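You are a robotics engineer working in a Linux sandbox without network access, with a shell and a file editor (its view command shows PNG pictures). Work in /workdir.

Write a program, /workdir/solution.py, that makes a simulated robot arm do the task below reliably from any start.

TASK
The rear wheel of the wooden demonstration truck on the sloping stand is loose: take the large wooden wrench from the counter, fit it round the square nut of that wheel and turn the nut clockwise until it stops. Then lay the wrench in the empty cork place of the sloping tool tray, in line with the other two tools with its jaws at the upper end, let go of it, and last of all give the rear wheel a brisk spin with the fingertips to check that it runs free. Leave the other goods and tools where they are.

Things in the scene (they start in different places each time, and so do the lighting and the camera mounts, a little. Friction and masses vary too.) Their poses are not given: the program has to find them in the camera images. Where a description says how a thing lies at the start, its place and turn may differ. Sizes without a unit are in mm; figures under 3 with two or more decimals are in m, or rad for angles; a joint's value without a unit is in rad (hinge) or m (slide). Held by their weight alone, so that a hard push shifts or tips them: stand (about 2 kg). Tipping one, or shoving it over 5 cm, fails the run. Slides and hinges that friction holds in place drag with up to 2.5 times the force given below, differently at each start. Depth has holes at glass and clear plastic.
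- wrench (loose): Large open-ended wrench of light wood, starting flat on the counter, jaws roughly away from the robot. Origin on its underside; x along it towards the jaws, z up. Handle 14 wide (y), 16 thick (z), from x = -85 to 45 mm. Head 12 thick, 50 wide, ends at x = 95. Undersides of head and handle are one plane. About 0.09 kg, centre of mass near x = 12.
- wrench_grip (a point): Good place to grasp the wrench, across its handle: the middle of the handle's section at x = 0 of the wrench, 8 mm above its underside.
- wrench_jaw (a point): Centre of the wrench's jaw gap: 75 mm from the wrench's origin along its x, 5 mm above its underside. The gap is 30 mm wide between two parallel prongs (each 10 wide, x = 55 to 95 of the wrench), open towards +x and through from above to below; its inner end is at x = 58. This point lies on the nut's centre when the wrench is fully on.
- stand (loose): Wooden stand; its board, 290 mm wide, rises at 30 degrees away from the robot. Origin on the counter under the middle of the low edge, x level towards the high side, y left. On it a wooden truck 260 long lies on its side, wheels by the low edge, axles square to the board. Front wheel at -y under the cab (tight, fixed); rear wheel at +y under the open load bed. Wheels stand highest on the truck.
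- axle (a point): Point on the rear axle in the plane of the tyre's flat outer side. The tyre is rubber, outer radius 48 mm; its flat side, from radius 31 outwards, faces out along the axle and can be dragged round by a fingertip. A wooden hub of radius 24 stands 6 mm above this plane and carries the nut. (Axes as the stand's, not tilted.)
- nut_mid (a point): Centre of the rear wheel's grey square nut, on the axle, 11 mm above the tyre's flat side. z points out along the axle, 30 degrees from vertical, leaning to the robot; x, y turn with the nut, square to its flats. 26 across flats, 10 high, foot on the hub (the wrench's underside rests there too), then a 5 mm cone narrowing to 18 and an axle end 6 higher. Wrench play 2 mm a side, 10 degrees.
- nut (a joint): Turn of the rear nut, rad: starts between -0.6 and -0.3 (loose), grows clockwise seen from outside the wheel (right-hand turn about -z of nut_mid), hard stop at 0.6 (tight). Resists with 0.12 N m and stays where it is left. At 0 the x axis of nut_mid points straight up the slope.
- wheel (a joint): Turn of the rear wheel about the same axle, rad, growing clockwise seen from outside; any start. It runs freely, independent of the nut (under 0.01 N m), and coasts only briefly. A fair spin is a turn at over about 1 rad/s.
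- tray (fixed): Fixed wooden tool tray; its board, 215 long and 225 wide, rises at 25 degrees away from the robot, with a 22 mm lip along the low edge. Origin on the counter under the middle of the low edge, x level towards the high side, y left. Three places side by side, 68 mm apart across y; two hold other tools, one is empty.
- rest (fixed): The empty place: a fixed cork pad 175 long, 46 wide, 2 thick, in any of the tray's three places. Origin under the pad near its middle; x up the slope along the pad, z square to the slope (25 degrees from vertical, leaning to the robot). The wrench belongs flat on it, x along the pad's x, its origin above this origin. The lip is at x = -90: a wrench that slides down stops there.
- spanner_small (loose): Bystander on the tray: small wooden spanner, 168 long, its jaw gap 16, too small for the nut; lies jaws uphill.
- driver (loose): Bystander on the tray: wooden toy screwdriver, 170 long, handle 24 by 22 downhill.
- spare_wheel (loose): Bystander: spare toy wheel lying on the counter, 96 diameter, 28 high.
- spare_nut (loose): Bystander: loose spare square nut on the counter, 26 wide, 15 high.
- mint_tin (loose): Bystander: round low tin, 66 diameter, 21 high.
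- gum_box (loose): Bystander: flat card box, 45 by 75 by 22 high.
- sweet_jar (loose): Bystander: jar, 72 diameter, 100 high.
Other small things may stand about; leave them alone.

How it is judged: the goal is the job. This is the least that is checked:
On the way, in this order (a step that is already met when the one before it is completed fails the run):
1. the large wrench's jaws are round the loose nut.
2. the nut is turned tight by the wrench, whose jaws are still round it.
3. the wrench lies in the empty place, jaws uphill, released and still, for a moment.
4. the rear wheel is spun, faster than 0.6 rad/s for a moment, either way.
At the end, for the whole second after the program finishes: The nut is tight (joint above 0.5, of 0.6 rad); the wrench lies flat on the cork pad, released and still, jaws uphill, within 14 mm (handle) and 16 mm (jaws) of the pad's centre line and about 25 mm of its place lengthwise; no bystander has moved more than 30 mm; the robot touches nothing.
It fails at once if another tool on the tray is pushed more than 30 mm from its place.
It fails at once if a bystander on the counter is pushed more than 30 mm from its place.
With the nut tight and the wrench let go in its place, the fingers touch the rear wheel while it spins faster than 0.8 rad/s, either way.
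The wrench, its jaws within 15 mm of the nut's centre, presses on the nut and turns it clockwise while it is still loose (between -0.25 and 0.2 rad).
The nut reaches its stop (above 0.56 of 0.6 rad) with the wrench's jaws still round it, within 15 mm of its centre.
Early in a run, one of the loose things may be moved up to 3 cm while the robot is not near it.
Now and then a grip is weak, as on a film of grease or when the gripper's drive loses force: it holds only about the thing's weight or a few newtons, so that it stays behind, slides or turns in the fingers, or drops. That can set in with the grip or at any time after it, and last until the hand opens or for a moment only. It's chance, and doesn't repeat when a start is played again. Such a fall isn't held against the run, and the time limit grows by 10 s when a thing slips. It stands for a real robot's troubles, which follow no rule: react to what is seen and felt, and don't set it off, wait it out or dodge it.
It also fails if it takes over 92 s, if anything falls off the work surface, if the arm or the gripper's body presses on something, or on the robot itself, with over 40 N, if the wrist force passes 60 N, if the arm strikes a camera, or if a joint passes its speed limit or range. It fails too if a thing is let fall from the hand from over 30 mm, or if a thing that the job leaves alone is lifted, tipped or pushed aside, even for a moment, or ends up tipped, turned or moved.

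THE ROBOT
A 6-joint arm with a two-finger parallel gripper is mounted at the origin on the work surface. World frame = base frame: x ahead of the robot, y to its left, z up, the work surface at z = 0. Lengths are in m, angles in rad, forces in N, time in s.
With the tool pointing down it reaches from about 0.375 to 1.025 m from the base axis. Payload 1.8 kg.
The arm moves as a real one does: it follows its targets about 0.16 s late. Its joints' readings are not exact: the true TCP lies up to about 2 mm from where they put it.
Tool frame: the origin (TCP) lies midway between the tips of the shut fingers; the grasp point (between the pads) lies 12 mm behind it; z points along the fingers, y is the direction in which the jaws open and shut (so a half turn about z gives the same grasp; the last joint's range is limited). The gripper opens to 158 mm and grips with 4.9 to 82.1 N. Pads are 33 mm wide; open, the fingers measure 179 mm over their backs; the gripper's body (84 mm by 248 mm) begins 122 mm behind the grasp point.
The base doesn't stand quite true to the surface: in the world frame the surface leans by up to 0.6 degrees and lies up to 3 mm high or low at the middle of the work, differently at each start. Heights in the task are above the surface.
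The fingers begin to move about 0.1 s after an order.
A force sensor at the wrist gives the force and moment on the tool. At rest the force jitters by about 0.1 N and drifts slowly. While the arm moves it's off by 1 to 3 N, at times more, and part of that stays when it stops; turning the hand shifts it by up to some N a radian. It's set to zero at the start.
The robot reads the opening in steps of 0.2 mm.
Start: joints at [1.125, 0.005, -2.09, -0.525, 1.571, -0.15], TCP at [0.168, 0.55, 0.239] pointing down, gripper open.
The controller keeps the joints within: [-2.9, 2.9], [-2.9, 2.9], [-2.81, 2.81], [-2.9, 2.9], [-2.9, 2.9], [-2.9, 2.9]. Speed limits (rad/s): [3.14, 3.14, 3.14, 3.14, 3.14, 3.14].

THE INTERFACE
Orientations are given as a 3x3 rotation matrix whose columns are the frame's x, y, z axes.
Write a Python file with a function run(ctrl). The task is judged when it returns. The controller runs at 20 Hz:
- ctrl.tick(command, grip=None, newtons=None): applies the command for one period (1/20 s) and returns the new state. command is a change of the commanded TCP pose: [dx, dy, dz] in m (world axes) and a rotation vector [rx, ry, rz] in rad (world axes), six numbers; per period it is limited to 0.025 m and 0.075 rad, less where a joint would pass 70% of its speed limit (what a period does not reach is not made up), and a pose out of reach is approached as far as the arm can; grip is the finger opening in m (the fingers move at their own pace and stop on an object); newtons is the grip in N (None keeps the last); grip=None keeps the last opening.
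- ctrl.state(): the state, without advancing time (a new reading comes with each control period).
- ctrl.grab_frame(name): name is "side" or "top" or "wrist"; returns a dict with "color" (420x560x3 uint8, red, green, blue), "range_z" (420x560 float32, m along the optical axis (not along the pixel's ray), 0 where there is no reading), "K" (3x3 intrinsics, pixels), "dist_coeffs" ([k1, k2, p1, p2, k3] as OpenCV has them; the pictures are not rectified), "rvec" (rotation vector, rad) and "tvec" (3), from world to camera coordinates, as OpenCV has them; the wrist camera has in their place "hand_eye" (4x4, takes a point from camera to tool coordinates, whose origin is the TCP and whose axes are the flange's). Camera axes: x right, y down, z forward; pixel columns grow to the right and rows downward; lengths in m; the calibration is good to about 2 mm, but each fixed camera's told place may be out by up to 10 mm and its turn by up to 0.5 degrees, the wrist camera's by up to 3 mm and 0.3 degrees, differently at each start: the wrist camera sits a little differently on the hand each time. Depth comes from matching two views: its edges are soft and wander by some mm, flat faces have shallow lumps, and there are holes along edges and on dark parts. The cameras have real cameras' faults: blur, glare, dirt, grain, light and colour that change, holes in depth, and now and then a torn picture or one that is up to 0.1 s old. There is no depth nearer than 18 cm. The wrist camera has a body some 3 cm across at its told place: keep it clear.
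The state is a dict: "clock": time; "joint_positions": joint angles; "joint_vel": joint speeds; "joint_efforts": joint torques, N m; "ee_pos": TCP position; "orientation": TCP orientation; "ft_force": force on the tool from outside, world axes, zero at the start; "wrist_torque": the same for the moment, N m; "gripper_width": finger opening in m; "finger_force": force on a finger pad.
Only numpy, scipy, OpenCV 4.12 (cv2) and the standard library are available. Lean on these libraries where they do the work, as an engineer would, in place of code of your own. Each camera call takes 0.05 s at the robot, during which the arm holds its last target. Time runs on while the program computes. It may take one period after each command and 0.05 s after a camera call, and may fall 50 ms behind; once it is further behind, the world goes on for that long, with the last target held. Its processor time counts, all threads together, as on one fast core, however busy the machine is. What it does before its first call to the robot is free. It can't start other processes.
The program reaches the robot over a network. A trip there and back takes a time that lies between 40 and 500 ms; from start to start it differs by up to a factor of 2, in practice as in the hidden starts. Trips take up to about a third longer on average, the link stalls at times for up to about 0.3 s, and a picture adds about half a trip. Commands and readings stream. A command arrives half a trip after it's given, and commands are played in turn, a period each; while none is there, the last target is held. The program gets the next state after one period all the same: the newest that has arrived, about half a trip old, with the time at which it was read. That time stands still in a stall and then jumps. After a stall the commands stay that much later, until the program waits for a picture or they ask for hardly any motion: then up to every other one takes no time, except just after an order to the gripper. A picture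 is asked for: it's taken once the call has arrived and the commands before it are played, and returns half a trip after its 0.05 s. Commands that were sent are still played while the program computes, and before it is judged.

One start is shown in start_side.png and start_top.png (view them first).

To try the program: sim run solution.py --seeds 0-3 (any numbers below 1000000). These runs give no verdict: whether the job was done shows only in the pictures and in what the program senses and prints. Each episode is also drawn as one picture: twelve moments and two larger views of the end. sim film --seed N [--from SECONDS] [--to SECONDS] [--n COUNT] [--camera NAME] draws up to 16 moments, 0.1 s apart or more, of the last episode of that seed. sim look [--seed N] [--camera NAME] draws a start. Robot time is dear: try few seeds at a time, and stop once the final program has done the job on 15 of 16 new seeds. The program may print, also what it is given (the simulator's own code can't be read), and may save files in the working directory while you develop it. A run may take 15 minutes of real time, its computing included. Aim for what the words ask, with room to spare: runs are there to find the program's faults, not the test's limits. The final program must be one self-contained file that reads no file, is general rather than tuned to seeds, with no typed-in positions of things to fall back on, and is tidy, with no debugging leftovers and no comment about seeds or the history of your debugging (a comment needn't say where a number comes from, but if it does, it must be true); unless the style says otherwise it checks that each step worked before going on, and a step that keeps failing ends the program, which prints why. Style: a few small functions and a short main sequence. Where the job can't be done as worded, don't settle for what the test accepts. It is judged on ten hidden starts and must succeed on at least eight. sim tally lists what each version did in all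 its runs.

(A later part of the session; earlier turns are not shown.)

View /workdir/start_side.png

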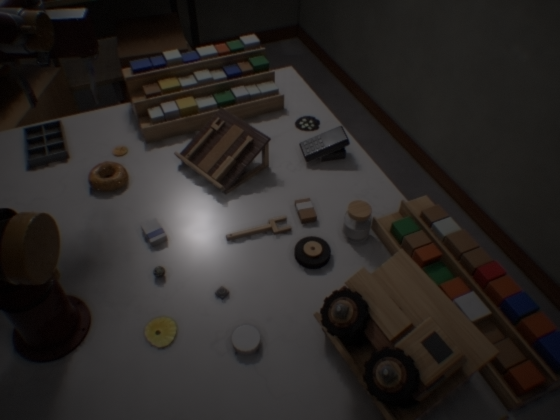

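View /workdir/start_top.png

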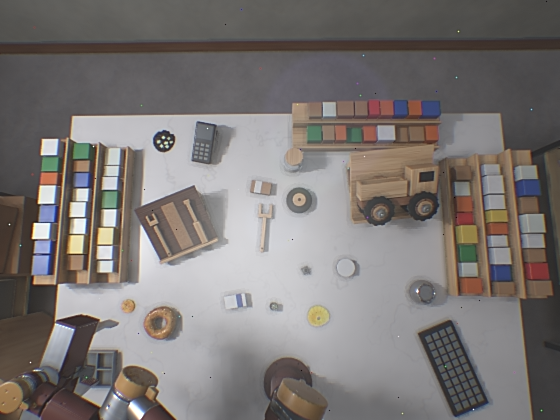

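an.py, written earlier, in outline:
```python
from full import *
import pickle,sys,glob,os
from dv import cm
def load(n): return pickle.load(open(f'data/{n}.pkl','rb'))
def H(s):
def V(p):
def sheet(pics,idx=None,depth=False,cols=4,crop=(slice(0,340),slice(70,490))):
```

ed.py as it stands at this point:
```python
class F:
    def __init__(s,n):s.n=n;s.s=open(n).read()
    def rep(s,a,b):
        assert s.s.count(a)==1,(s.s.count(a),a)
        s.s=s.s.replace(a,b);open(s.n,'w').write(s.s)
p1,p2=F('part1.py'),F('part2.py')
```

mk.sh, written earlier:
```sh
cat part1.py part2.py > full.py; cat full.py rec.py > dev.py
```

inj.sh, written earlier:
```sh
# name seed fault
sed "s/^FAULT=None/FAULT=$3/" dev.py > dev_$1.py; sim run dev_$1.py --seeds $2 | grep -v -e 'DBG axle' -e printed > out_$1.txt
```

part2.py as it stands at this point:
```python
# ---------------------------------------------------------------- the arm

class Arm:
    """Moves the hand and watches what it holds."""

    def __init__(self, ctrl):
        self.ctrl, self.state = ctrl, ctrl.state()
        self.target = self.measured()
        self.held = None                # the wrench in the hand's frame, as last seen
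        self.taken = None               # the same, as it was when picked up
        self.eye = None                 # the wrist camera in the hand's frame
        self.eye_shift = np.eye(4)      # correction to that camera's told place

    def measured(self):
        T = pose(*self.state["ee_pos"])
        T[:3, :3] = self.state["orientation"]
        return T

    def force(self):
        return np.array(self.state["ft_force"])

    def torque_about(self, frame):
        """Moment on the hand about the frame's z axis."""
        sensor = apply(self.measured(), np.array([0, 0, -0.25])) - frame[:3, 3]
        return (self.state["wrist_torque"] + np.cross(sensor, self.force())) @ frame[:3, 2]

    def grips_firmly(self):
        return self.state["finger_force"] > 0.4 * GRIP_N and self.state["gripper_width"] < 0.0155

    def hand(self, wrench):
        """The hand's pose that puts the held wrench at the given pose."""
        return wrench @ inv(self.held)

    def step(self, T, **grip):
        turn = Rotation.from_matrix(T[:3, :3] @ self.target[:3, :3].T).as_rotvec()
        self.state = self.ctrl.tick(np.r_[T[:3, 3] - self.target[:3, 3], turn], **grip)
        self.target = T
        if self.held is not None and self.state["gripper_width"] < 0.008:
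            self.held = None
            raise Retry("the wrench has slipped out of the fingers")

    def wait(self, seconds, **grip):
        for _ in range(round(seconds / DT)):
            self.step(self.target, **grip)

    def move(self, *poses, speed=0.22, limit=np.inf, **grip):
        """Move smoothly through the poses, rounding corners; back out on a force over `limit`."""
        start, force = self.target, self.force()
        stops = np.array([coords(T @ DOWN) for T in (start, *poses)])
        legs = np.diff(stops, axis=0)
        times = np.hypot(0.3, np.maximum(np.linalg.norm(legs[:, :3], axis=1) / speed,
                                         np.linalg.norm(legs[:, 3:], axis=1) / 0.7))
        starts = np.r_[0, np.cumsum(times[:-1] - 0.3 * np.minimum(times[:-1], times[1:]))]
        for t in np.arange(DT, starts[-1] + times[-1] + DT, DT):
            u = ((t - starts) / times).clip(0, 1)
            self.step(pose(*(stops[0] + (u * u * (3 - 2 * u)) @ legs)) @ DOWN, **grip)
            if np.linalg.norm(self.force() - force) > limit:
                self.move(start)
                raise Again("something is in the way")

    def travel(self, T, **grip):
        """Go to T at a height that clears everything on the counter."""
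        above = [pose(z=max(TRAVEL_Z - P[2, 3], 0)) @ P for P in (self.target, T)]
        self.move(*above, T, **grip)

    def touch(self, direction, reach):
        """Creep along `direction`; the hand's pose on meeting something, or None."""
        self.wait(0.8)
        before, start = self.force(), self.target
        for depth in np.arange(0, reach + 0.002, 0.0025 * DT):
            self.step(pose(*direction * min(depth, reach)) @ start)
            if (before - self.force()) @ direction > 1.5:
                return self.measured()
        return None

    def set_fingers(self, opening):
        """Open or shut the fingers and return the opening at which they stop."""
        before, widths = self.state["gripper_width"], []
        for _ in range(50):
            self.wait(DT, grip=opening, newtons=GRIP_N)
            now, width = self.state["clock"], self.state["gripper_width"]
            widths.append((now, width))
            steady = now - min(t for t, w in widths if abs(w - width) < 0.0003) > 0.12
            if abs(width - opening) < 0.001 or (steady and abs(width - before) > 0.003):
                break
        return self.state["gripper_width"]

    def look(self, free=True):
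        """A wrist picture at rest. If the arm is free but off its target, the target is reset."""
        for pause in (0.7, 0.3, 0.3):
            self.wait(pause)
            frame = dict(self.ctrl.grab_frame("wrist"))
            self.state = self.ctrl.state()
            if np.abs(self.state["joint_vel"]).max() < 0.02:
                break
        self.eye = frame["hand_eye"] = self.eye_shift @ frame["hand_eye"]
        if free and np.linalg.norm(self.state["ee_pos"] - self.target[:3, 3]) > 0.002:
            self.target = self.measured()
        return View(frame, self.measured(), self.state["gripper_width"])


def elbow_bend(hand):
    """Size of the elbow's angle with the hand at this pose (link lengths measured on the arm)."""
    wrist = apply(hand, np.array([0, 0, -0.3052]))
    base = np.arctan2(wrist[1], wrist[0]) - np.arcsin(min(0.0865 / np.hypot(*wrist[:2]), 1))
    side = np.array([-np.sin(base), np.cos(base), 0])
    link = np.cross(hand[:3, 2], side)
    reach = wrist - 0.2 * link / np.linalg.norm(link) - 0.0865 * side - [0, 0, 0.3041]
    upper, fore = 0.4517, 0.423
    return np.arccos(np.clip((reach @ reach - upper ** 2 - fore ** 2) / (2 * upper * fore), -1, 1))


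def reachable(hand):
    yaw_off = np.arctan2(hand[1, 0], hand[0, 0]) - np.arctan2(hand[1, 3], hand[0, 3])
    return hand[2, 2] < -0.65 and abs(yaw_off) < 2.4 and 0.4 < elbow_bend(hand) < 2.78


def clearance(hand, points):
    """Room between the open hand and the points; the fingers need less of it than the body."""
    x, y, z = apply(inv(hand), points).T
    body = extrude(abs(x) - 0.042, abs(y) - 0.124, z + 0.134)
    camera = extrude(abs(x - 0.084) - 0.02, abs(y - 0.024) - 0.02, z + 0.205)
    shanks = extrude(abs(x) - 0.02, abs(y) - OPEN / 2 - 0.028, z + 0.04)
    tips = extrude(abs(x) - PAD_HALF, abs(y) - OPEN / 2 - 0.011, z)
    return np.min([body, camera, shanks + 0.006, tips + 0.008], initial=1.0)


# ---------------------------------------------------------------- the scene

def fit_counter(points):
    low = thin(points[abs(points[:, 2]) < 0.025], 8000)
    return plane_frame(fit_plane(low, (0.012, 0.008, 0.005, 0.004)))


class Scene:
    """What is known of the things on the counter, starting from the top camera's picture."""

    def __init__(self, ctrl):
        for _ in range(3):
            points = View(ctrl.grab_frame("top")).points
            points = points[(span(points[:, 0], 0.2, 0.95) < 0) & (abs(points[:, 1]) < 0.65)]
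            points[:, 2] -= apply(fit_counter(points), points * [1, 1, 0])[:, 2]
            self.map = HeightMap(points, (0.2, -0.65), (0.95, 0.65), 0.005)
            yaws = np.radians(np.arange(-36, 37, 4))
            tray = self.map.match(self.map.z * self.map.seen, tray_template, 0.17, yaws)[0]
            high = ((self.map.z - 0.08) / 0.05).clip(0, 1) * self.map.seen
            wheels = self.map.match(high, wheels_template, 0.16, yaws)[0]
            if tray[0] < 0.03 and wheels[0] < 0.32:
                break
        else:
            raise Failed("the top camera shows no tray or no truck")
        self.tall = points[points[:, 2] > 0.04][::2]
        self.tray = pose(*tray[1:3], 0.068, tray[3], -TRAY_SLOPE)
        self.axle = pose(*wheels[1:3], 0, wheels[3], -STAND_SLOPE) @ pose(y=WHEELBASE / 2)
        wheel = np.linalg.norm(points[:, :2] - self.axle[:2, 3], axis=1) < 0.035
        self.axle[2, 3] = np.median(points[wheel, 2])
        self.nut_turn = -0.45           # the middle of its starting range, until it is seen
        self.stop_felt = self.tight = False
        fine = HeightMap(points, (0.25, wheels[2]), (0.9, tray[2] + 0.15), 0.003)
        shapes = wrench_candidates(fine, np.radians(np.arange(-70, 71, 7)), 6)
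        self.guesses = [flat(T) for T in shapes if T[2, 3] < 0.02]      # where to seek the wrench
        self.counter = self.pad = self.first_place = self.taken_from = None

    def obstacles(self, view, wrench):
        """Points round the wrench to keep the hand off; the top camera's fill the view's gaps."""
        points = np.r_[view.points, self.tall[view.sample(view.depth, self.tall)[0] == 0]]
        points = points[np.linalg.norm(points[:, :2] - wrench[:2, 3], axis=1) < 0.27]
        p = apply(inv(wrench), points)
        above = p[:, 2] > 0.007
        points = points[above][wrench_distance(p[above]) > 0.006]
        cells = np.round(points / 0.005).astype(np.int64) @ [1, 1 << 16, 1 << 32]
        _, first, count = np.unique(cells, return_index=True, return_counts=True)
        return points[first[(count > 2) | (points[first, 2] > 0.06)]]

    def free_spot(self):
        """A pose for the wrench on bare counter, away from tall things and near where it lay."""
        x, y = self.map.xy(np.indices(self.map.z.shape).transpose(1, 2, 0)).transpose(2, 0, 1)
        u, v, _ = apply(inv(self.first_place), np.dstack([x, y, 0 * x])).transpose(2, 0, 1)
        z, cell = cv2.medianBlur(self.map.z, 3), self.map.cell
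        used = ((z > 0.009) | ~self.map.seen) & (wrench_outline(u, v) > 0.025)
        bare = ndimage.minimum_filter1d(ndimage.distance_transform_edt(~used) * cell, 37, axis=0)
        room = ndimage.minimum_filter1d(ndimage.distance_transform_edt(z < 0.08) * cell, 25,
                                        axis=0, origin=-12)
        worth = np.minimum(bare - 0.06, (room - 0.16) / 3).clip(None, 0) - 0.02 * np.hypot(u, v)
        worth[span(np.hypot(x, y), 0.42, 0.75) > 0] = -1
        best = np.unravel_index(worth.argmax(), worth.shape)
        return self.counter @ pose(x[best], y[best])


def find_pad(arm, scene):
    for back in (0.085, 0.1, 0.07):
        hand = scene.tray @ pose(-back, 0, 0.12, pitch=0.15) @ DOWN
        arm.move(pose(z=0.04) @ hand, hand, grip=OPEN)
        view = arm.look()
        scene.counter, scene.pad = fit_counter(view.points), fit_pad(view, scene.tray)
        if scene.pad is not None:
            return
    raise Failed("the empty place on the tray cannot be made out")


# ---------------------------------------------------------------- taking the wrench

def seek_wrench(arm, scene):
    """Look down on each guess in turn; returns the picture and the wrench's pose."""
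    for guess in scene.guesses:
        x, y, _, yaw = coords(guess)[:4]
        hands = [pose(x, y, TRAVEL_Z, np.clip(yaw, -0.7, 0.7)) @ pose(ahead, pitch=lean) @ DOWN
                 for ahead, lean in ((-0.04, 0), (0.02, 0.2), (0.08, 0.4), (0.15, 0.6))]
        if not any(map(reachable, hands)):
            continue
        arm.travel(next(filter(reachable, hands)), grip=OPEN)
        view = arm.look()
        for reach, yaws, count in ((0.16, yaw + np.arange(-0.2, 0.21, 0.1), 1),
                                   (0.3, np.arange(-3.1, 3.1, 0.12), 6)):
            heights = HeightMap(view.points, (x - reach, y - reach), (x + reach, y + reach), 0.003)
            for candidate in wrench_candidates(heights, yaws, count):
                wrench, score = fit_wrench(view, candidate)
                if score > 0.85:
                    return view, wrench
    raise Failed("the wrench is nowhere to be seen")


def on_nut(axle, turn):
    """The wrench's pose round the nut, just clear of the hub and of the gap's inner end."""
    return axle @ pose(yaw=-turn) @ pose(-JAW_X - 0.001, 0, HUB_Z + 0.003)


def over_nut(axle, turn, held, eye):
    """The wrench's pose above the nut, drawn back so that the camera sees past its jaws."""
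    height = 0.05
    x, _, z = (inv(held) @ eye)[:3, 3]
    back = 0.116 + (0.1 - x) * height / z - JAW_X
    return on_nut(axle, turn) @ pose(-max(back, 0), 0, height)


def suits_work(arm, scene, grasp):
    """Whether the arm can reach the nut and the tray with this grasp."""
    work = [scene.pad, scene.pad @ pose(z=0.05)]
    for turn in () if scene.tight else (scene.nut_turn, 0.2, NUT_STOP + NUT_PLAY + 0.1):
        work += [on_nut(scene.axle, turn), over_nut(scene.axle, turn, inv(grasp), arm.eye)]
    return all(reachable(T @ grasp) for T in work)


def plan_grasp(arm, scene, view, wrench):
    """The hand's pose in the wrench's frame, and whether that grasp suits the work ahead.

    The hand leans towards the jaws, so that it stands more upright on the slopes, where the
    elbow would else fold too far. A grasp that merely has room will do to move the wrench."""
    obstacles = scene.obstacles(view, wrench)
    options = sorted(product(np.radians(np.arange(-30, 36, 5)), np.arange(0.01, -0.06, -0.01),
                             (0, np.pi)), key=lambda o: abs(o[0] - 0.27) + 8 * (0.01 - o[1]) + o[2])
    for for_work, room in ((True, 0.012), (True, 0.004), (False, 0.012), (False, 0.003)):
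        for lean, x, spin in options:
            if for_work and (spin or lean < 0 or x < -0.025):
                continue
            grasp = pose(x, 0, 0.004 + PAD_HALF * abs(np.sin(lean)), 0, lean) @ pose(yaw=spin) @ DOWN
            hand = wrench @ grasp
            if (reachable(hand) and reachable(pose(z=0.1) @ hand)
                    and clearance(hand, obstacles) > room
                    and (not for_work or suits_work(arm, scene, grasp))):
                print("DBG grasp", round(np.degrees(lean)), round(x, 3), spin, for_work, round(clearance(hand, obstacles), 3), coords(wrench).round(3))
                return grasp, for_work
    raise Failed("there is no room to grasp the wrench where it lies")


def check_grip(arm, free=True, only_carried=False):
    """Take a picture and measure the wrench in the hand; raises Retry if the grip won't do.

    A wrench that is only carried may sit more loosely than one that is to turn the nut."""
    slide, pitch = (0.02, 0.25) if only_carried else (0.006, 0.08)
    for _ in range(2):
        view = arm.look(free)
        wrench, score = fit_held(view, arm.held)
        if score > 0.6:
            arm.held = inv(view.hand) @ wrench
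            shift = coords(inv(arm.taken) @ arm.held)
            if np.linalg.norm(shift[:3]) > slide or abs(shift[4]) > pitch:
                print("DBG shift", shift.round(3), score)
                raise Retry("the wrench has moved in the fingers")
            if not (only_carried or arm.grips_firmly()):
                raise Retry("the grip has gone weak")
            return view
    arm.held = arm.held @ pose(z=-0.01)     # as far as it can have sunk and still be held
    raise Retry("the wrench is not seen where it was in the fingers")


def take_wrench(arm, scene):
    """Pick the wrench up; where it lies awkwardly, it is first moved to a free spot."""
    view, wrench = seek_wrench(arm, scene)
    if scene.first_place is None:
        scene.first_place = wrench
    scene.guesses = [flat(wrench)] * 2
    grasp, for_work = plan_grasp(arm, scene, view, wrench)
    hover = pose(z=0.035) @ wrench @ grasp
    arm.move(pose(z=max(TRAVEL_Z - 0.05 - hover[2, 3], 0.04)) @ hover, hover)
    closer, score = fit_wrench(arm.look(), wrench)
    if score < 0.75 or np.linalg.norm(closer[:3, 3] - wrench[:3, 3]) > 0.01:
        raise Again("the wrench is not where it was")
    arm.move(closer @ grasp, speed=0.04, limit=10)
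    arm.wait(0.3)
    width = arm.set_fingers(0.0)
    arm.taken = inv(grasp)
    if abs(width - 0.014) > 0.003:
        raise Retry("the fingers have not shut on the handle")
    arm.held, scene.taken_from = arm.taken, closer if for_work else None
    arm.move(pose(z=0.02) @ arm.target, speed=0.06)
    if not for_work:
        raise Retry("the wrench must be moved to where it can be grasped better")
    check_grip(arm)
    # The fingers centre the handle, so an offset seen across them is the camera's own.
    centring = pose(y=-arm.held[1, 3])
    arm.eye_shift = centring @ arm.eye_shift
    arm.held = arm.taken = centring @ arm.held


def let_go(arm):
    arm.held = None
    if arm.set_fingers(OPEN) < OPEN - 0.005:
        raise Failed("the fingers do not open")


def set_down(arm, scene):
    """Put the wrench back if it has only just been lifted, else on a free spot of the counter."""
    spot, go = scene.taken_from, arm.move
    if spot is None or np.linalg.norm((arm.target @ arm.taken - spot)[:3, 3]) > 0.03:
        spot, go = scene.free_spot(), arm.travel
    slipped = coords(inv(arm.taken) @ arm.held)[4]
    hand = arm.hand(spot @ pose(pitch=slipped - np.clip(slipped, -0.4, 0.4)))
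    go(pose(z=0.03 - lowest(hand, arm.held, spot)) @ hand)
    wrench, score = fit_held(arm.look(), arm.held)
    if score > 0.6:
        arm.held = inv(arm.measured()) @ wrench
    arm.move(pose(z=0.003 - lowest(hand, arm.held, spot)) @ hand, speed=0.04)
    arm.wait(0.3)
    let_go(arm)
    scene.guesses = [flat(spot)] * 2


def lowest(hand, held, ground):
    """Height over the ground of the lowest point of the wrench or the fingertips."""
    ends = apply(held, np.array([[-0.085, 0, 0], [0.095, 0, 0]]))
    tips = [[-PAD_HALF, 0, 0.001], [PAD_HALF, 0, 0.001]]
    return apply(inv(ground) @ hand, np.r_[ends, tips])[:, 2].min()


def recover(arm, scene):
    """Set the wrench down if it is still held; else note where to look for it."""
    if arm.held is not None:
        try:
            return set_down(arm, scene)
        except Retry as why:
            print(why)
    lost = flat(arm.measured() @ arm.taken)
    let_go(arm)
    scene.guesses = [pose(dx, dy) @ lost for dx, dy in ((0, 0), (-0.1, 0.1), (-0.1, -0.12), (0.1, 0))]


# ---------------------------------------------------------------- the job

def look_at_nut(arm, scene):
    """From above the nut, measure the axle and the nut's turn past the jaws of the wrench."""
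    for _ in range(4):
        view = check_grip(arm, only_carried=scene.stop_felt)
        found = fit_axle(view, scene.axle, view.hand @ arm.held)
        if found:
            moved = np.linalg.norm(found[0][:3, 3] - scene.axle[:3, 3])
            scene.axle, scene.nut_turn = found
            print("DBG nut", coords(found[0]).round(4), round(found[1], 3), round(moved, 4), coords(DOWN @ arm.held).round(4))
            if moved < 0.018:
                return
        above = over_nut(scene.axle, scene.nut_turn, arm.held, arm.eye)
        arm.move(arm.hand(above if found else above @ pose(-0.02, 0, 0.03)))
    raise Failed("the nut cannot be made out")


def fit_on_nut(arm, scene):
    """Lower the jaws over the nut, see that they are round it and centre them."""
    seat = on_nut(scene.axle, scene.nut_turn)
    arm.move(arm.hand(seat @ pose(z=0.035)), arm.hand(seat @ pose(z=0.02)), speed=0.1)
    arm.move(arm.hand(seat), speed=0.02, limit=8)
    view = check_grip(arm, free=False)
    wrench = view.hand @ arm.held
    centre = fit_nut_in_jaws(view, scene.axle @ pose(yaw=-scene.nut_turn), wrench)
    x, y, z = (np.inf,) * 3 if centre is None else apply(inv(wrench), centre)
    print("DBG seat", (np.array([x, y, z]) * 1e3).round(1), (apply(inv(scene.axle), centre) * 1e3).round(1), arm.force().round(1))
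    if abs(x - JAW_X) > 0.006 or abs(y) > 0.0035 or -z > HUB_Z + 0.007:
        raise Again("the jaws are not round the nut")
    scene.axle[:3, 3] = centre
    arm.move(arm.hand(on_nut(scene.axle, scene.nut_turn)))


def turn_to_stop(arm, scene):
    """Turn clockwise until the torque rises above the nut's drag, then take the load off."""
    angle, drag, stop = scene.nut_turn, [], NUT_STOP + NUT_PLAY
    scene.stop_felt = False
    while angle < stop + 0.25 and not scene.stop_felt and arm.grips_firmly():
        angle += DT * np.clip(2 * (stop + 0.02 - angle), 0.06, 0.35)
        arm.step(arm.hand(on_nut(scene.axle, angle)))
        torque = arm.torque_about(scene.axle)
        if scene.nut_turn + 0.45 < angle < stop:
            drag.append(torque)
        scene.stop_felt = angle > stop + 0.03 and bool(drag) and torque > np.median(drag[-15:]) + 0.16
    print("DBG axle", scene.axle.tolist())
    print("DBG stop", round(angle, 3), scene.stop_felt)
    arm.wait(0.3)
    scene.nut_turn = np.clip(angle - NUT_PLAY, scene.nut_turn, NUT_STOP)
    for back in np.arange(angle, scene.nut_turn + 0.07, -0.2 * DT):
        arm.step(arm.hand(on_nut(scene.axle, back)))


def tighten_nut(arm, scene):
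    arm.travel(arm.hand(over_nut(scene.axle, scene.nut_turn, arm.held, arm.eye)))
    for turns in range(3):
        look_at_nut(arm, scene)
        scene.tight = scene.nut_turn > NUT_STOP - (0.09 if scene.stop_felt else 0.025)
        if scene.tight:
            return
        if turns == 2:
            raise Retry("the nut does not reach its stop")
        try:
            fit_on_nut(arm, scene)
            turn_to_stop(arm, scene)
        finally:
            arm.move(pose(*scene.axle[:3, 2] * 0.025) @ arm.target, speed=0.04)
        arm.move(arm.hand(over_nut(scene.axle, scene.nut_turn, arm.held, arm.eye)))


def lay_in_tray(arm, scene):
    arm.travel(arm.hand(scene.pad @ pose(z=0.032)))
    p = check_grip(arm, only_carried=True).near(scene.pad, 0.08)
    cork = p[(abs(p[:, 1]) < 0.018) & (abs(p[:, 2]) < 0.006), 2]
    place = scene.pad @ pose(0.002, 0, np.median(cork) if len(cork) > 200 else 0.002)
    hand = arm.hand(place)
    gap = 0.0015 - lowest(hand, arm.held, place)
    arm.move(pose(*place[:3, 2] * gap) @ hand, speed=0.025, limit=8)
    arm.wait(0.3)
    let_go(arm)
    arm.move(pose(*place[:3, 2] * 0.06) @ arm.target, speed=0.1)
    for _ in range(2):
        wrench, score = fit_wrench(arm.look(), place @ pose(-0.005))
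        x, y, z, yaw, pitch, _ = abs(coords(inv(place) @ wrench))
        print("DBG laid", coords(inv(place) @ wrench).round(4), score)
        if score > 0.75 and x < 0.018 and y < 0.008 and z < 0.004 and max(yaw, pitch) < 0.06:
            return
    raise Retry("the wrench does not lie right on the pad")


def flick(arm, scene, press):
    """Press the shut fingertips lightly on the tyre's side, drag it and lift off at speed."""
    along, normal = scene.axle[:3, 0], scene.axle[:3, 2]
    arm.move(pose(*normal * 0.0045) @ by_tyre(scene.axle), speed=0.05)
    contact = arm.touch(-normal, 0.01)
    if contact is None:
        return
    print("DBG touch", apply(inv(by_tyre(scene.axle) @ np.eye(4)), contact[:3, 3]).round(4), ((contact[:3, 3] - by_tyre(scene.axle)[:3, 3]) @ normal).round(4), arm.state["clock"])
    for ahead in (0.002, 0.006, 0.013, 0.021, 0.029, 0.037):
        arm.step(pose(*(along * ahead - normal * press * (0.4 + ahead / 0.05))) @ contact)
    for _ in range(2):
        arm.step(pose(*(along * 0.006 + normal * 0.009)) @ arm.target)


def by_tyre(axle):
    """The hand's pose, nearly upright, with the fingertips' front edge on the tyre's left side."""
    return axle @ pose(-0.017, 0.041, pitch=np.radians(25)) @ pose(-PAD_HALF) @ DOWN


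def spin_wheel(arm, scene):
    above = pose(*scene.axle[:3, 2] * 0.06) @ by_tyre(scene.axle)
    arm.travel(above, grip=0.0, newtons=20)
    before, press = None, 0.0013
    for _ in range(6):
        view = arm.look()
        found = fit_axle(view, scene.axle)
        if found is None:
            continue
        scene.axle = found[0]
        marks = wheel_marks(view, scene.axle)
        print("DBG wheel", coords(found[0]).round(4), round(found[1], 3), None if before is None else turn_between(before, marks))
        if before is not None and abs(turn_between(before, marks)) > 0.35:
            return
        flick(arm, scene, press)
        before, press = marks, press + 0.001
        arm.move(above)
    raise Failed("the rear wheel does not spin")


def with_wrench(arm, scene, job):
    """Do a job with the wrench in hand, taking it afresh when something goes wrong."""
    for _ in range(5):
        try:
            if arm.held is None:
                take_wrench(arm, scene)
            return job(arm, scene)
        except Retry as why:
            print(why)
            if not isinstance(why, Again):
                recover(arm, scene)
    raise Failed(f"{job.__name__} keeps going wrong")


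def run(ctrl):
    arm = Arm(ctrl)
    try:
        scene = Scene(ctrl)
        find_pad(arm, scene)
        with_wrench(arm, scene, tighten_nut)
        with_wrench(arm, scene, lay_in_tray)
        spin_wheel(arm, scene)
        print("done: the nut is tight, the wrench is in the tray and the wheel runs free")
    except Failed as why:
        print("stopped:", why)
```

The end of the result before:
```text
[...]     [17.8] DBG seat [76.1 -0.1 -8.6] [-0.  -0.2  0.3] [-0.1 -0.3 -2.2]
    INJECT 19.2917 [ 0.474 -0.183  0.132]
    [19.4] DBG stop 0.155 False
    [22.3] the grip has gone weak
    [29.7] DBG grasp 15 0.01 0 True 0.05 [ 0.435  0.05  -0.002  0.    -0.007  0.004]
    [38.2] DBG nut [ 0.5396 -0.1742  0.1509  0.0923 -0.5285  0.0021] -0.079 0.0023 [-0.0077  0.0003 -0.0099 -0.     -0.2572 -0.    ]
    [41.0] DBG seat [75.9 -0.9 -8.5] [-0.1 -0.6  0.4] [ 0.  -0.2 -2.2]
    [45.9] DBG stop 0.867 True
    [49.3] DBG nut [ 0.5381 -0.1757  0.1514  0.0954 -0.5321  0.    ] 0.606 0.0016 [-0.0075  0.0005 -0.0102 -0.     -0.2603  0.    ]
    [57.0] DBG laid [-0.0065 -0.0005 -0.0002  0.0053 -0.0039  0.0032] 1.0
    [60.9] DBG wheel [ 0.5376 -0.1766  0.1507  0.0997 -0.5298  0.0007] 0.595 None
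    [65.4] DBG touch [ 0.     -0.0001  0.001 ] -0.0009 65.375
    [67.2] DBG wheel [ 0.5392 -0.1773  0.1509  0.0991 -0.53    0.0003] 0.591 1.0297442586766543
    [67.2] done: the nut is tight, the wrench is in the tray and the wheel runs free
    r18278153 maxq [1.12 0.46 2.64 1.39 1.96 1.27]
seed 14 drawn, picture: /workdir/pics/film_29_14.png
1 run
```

```bash
cd /workdir; python3 -c "
from an import *
pics,log,out=load('r18120571')
dump(log,32.6,37.5,3);print();dump(log,43,46,2)
sheet(pics,range(4,20))
"
```

View /workdir/m.png

```text
32.66 [ 479.698 -100.273   17.934] [-0.3 -0.3 -1.2] [-0.087 -0.42   0.026] 0.0 40.0
32.80 [ 479.708 -100.014   10.766] [-0.6  0.3 -1.2] [-0.081 -0.411  0.002] 0.0 40.0
32.96 [479.714 -99.84    5.628] [-0.3  0.2 -1.6] [-0.071 -0.429 -0.001] 0.0 40.0
33.11 [480.109 -99.957   4.574] [-0.6 -0.1 -0.9] [-0.057 -0.423  0.016] 0.0 40.0
33.25 [ 480.259 -100.029    4.56 ] [-0.4  0.1 -0.9] [-0.072 -0.42   0.003] 0.0 40.0
33.40 [480.137 -99.995   4.461] [-0.5  0.1 -1.1] [-0.078 -0.431  0.003] 0.0 31.7
33.56 [480.135 -99.988   4.43 ] [-0.6  0.1 -0.6] [-0.06  -0.378  0.005] 60.0 13.6
33.69 [480.138 -99.986   4.422] [-0.7  0.2 -0.3] [-0.019 -0.299 -0.003] 18.3 13.9
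33.84 [480.141 -99.989   4.415] [-0.7  0.3  0.1] [-0.026 -0.25   0.017] 16.1 13.9
34.01 [480.092 -99.927   4.54 ] [ 0.2 -0.1 -2. ] [-0.067 -0.552  0.017] 16.1 13.9
34.15 [477.836 -99.058  10.335] [-0.4  0.2 -2.6] [-0.03  -0.488 -0.02 ] 16.1 13.9
34.30 [477.393 -98.868  19.14 ] [-0.9  0.4 -1.3] [-0.026 -0.401 -0.007] 16.1 13.9
34.45 [479.386 -99.631  23.408] [-0.5  0.3 -1.5] [-0.054 -0.467  0.015] 16.1 13.9
34.60 [479.195 -99.596  23.666] [-0.7  0.2 -1.8] [-0.06  -0.458  0.009] 16.1 13.9
34.73 [479.612 -99.797  23.954] [-0.4  0.2 -2. ] [-0.071 -0.461  0.008] 16.1 13.9
35.25 [479.972 -99.901  24.279] [-0.4  0.4 -1.8] [-0.059 -0.476  0.007] 16.1 13.9
35.39 [479.821 -99.996  24.41 ] [-0.4  0.1 -2.2] [-0.088 -0.468 -0.   ] 16.1 13.9
35.52 [479.554 -99.928  27.045] [-0.3  0.2 -2.6] [-0.052 -0.456  0.003] 16.1 13.9
35.70 [ 480.357 -100.141   33.122] [-0.2  0.2 -1.3] [-0.047 -0.443  0.01 ] 16.1 13.9
35.85 [479.848 -99.985  33.781] [-0.4  0.1 -1.8] [-0.045 -0.455  0.005] 16.1 13.9
36.00 [479.916 -99.695  33.762] [-0.6  0.2 -2. ] [-0.069 -0.447  0.009] 16.1 13.9
36.12 [480.393 -99.789  34.005] [-0.3 -0.2 -1.8] [-0.061 -0.456  0.009] 16.1 13.9
36.58 [480.342 -99.622  33.935] [-0.5  0.1 -1.9] [-0.066 -0.449  0.028] 16.1 13.9
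36.73 [480.374 -99.625  33.953] [-0.4  0.  -1.7] [-0.052 -0.436  0.016] 16.1 13.9
36.88 [480.776 -99.695  33.567] [-1.1  0.2 -1.2] [-0.071 -0.391  0.002] 16.1 13.9
37.03 [ 483.135 -100.471   28.208] [-0.3 -0.  -2.1] [-0.059 -0.473  0.006] 16.1 13.9
37.17 [ 482.125 -100.175   19.574] [-0.4  0.1 -1.4] [-0.064 -0.461 -0.017] 16.1 13.9
37.33 [480.5   -99.678  11.4  ] [-0.4  0.2 -2. ] [-0.08  -0.453  0.023] 16.1 13.9
37.48 [480.154 -99.573   7.686] [-0.4  0.4 -2.1] [-0.053 -0.483  0.003] 16.1 13.9

43.05 [ 480.171 -100.931   38.315] [-0.7  0.2 -0.6] [-0.069 -0.412  0.007] 0.0 40.0
43.15 [ 480.393 -101.156   36.586] [-0.4 -0.  -1. ] [-0.083 -0.419  0.002] 0.0 40.0
43.24 [ 480.256 -101.116   33.371] [-0.4 -0.2 -0.6] [-0.101 -0.413  0.009] 0.0 40.0
43.33 [ 480.15  -100.749   29.076] [-0.8 -0.2 -1. ] [-0.069 -0.404 -0.004] 0.0 40.0
43.45 [ 480.141 -100.526   22.823] [-0.7  0.  -1.5] [-0.09  -0.431  0.01 ] 0.0 40.0
43.54 [ 480.108 -100.368   17.767] [-0.3 -0.2 -1.6] [-0.084 -0.435 -0.008] 0.0 40.0
43.64 [ 480.162 -100.217   12.87 ] [-0.8 -0.3 -1.2] [-0.061 -0.44  -0.009] 0.0 40.0
43.75 [ 480.253 -100.14     8.404] [-0.9 -0.2 -1.2] [-0.071 -0.435  0.019] 0.0 40.0
43.85 [ 480.158 -100.014    5.58 ] [-0.8  0.  -1.4] [-0.065 -0.423  0.009] 0.0 40.0
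43.94 [ 480.286 -100.031    4.585] [-0.6 -0.  -1.1] [-0.066 -0.43   0.006] 0.0 40.0
44.05 [ 480.66  -100.149    4.493] [-0.6  0.  -1. ] [-0.074 -0.426  0.007] 0.0 40.0
44.14 [ 480.68  -100.152    4.472] [-0.6  0.2 -1. ] [-0.057 -0.426  0.017] 0.0 40.0
44.25 [ 480.593 -100.128    4.4  ] [-0.5 -0.1 -0.9] [-0.049 -0.409  0.016] 0.0 37.9
44.35 [ 480.538 -100.086    4.334] [-1.2 -1.2  0. ] [ 0.029 -0.274 -0.016] 1.0 14.6
44.45 [ 480.557 -100.105    4.338] [-0.7 -0.  -0.6] [-0.022 -0.372 -0.003] 60.0 13.6
44.54 [ 480.599 -100.096    4.351] [-0.6  0.1 -0.4] [-0.028 -0.385  0.011] 44.9 13.6
44.65 [ 480.621 -100.105    4.342] [-0.4  0.  -0.3] [-0.055 -0.401  0.012] 6.0 13.9
44.69 [ 480.62  -100.105    4.33 ] [-0.4  0.  -0.2] [-0.031 -0.397 -0.003] 5.8 13.9
44.85 [ 480.612 -100.102    4.319] [-0.3 -0.  -0.3] [-0.049 -0.421  0.004] 5.8 13.9
44.95 [ 480.617 -100.1      4.327] [-0.3 -0.  -0.7] [-0.041 -0.446  0.006] 5.8 13.9
45.04 [479.301 -99.777   5.288] [-0.5 -0.2 -2.4] [-0.068 -0.451  0.028] 5.8 13.9
45.14 [478.297 -99.317  10.035] [-0.2  0.3 -1.5] [-0.049 -0.465  0.006] 5.8 13.9
45.25 [477.707 -99.16   16.663] [-1.5 -0.   0.2] [-0.066 -0.282  0.008] 0.8 7.6
45.35 [479.202 -99.706  21.707] [-0.4 -0.1 -0. ] [-0.078 -0.41   0.007] 0.0 0.9
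45.43 [479.83  -99.805  23.37 ] [-0.4  0.1 -0.4] [-0.051 -0.416  0.024] 0.0 0.5
45.52 [479.597 -99.841  23.604] [-0.4 -0.2 -0.9] [-0.075 -0.418  0.013] 0.0 1.7
45.62 [479.728 -99.818  23.718] [-0.3  0.2 -1.2] [-0.049 -0.403  0.02 ] 0.0 23.6
45.75 [480.067 -99.917  23.908] [-0.5 -0.1 -1.1] [-0.056 -0.413  0.008] 0.0 39.0
45.84 [ 480.177 -100.001   24.   ] [-0.5 -0.1 -1.3] [-0.054 -0.4    0.007] 0.0 39.9
45.88 [480.23  -99.983  24.037] [-0.6 -0.  -1.1] [-0.048 -0.433 -0.011] 0.0 39.9
```

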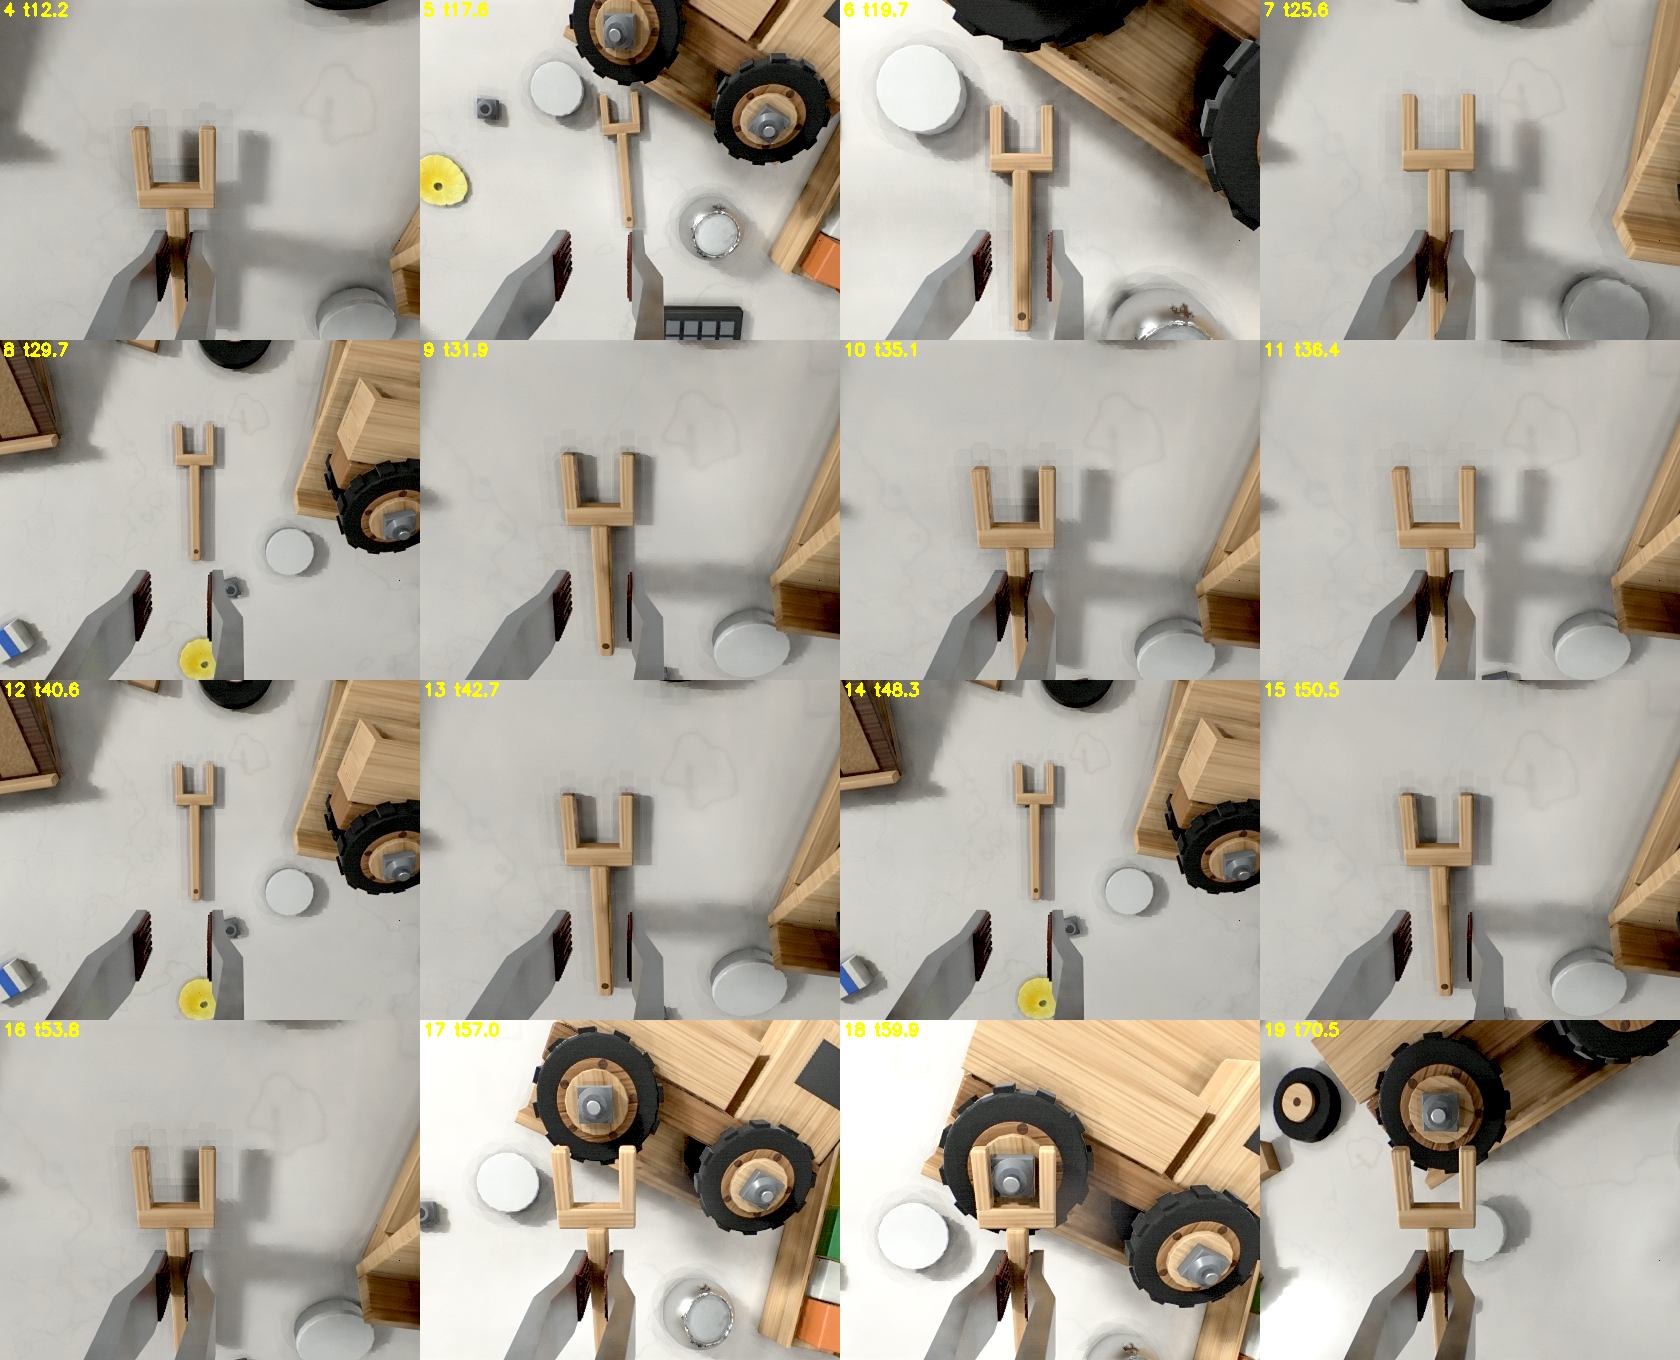

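```bash
cd /workdir; python3 - <<'E'
from ed import *
p2.rep('''    for _ in range(5):
        try:''','''    for _ in range(7):
        try:''')
E
sh mk.sh; sh inj.sh a 15 "('DBG nut',2,'drop',10)" & sh inj.sh b 16 "('DBG seat',70,'drop',40)" &  sh inj.sh c 17 "('DBG stop',68,'drop',10)" & wait; cat out_[abc].txt
```

```text
seed 15: ran (90.87 s, 1.97 s of it while the program computed)
  peaks (forces smoothed over 0.04 s; joint_speed as a share of its limit): {'wrist_N': 50.05, 'joint_speed': 0.48}
    [6.0] DBG grasp 20 0.01 0 True 0.048 [ 0.454  0.068 -0.003  0.616 -0.005  0.017]
    [14.7] DBG nut [ 0.4619 -0.1826  0.1469 -0.1508 -0.5199  0.0139] -0.301 0.0163 [-0.0046  0.0002 -0.0135 -0.     -0.3836  0.    ]
    INJECT 14.8333 [ 0.357 -0.205  0.183]
    [16.4] the wrench has slipped out of the fingers
    [18.8] DBG grasp -5 0.0 0 False 0.012 [ 0.357 -0.188  0.018  0.398  0.008  0.012]
    [23.1] the wrench must be moved to where it can be grasped better
    [30.4] DBG grasp 20 0.01 0 True 0.053 [ 0.434  0.056 -0.002  0.01  -0.035 -0.005]
    [38.9] DBG shift [ 0.003 -0.    -0.006 -0.    -0.07   0.   ] 0.7049180327868853
    [38.9] the wrench has moved in the fingers
    [46.5] DBG grasp 20 0.01 0 True 0.05 [ 0.447  0.055 -0.002  0.005 -0.034  0.016]
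    [55.2] DBG nut [ 0.4554 -0.1915  0.1468 -0.1014 -0.5224  0.0151] -0.316 0.0111 [-0.0078  0.0001 -0.0086 -0.     -0.2956  0.    ]
    [57.8] DBG seat [76.7  1.3 -8. ] [0.2 0.7 0.6] [ 0.5 -1.  -1.9]
    [63.7] DBG stop 0.88 True
    [67.2] DBG nut [ 0.4571 -0.1918  0.1466 -0.0848 -0.5229  0.    ] 0.624 0.0021 [-0.0079  0.0001 -0.0085 -0.     -0.2931  0.    ]
    [73.0] something is in the way
    [79.0] DBG laid [-0.0054 -0.0002  0.      0.0032 -0.0582  0.0025] 1.0
    [83.1] DBG wheel [ 0.4569 -0.1916  0.1466 -0.1172 -0.5179  0.0156] 0.595 None
    [87.7] DBG touch [0.0005 0.0001 0.0014] -0.0015 87.6583
    [89.5] DBG wheel [ 0.4613 -0.1937  0.147  -0.1278 -0.5199  0.0159] 0.602 0.9075712110370517
    [89.5] done: the nut is tight, the wrench is in the tray and the wheel runs free
    r18386135 maxq [1.12 0.69 2.78 1.46 1.97 1.21]
seed 15 drawn, picture: /workdir/pics/film_30_15.png
1 run
seed 16: stopped at 102.01 s: out of time (102.01 s, 2.23 s of it while the program computed)
  peaks (forces smoothed over 0.04 s; joint_speed as a share of its limit): {'wrist_N': 50.77, 'joint_speed': 0.67}
    [5.9] DBG grasp 15 0.01 0 True 0.062 [ 0.441  0.102  0.002 -0.305  0.003 -0.005]
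    [15.2] DBG nut [ 0.598  -0.2968  0.1553 -0.0489 -0.5238 -0.0039] -0.289 0.0093 [-0.0073  0.0003 -0.01    0.     -0.2572 -0.    ]
    [18.0] DBG seat [75.9  0.9 -8.3] [-0.4 -0.   0.5] [-1.1  0.1 -2.3]
    INJECT 21.5083 [ 0.548 -0.249  0.144]
    [21.8] DBG stop 0.759 False
    [23.9] the wrench has slipped out of the fingers
    [26.8] DBG grasp -25 -0.02 0 False 0.014 [ 0.507 -0.25   0.005 -1.772 -0.042  0.01 ]
    [32.3] the wrench must be moved to where it can be grasped better
    [32.4] the wrench has slipped out of the fingers
    [36.6] DBG grasp -30 -0.01 0 False 0.012 [ 0.507 -0.25   0.005 -1.789 -0.041  0.006]
    [42.1] the wrench must be moved to where it can be grasped better
    [52.5] DBG grasp 15 0.01 0 True 0.065 [ 0.449 -0.031  0.004  0.003 -0.047  0.003]
    [60.9] DBG nut [ 0.5981 -0.2943  0.1548 -0.0615 -0.5214  0.    ] 0.495 0.0027 [-0.009   0.0004 -0.0066  0.     -0.2021 -0.    ]
    [63.6] DBG seat [76.1  1.1 -8.6] [0.2 0.1 0.4] [-1.3  1.1 -2.6]
    [69.5] DBG stop 1.022 False
    [73.7] DBG nut [ 0.5985 -0.2952  0.1552 -0.1682 -0.5203  0.    ] 0.574 0.0011 [-0.009   0.0006 -0.0069  0.     -0.2052 -0.    ]
    [76.5] DBG seat [75.6  1.8 -8.9] [-0.1  0.8  0.2] [-1.2  1.3 -2.5]
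    [82.1] DBG stop 1.021 False
    [86.3] DBG nut [ 0.5993 -0.2944  0.1551 -0.244  -0.5212 -0.    ] 0.597 0.0008 [-0.0091  0.0006 -0.0068  0.     -0.2034  0.    ]
    [94.7] DBG laid [-0.0075 -0.0008  0.      0.0044 -0.0619  0.0002] 0.9873417721518988
    [95.6] DBG laid [-0.0077  0.0008 -0.     -0.0139 -0.0614 -0.0029] 1.0
    [95.6] the wrench does not lie right on the pad
    [97.9] DBG grasp 15 0.01 0 True 0.018 [ 0.432  0.396  0.067  0.351 -0.468  0.009]
    r18401277 maxq [1.12 1.19 2.81 2.9  1.96 1.48]
seed 16 drawn, picture: /workdir/pics/film_31_16.png
1 run
seed 17: ran (32.16 s, 0.95 s of it while the program computed)
  peaks (forces smoothed over 0.04 s; joint_speed as a share of its limit): {'wrist_N': 4.39, 'joint_speed': 0.34}
    [6.6] DBG grasp 15 0.01 0 True 0.09 [ 0.427  0.006 -0.     0.363 -0.008  0.003]
    [15.5] DBG nut [ 0.6002 -0.2609  0.1511 -0.0515 -0.5244  0.0105] -0.377 0.0275 [-0.0075  0.0001 -0.0102  0.     -0.258   0.    ]
    [16.9] DBG nut [ 0.6003 -0.2607  0.1514 -0.0581 -0.529   0.0137] -0.374 0.0004 [-0.0076  0.     -0.0101  0.     -0.258  -0.    ]
    [19.6] DBG seat [75.6  0.2 -8.8] [-0.7  0.3  0.3] [ 0.8 -0.2 -1. ]
    [25.6] DBG stop 0.876 True
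    [29.0] DBG nut [ 0.5982 -0.2611  0.1506 -0.047  -0.5282  0.    ] 0.618 0.0017 [-0.0075 -0.     -0.01    0.     -0.2558 -0.    ]
    INJECT 29.2917 [ 0.5   -0.201  0.17 ]
    [30.3] the wrench has slipped out of the fingers
    [30.6] stopped: the fingers do not open
    r18335543 maxq [1.12 0.54 2.54 1.36 1.96 1.13]
seed 17 drawn, picture: /workdir/pics/film_32_17.png
1 run
```

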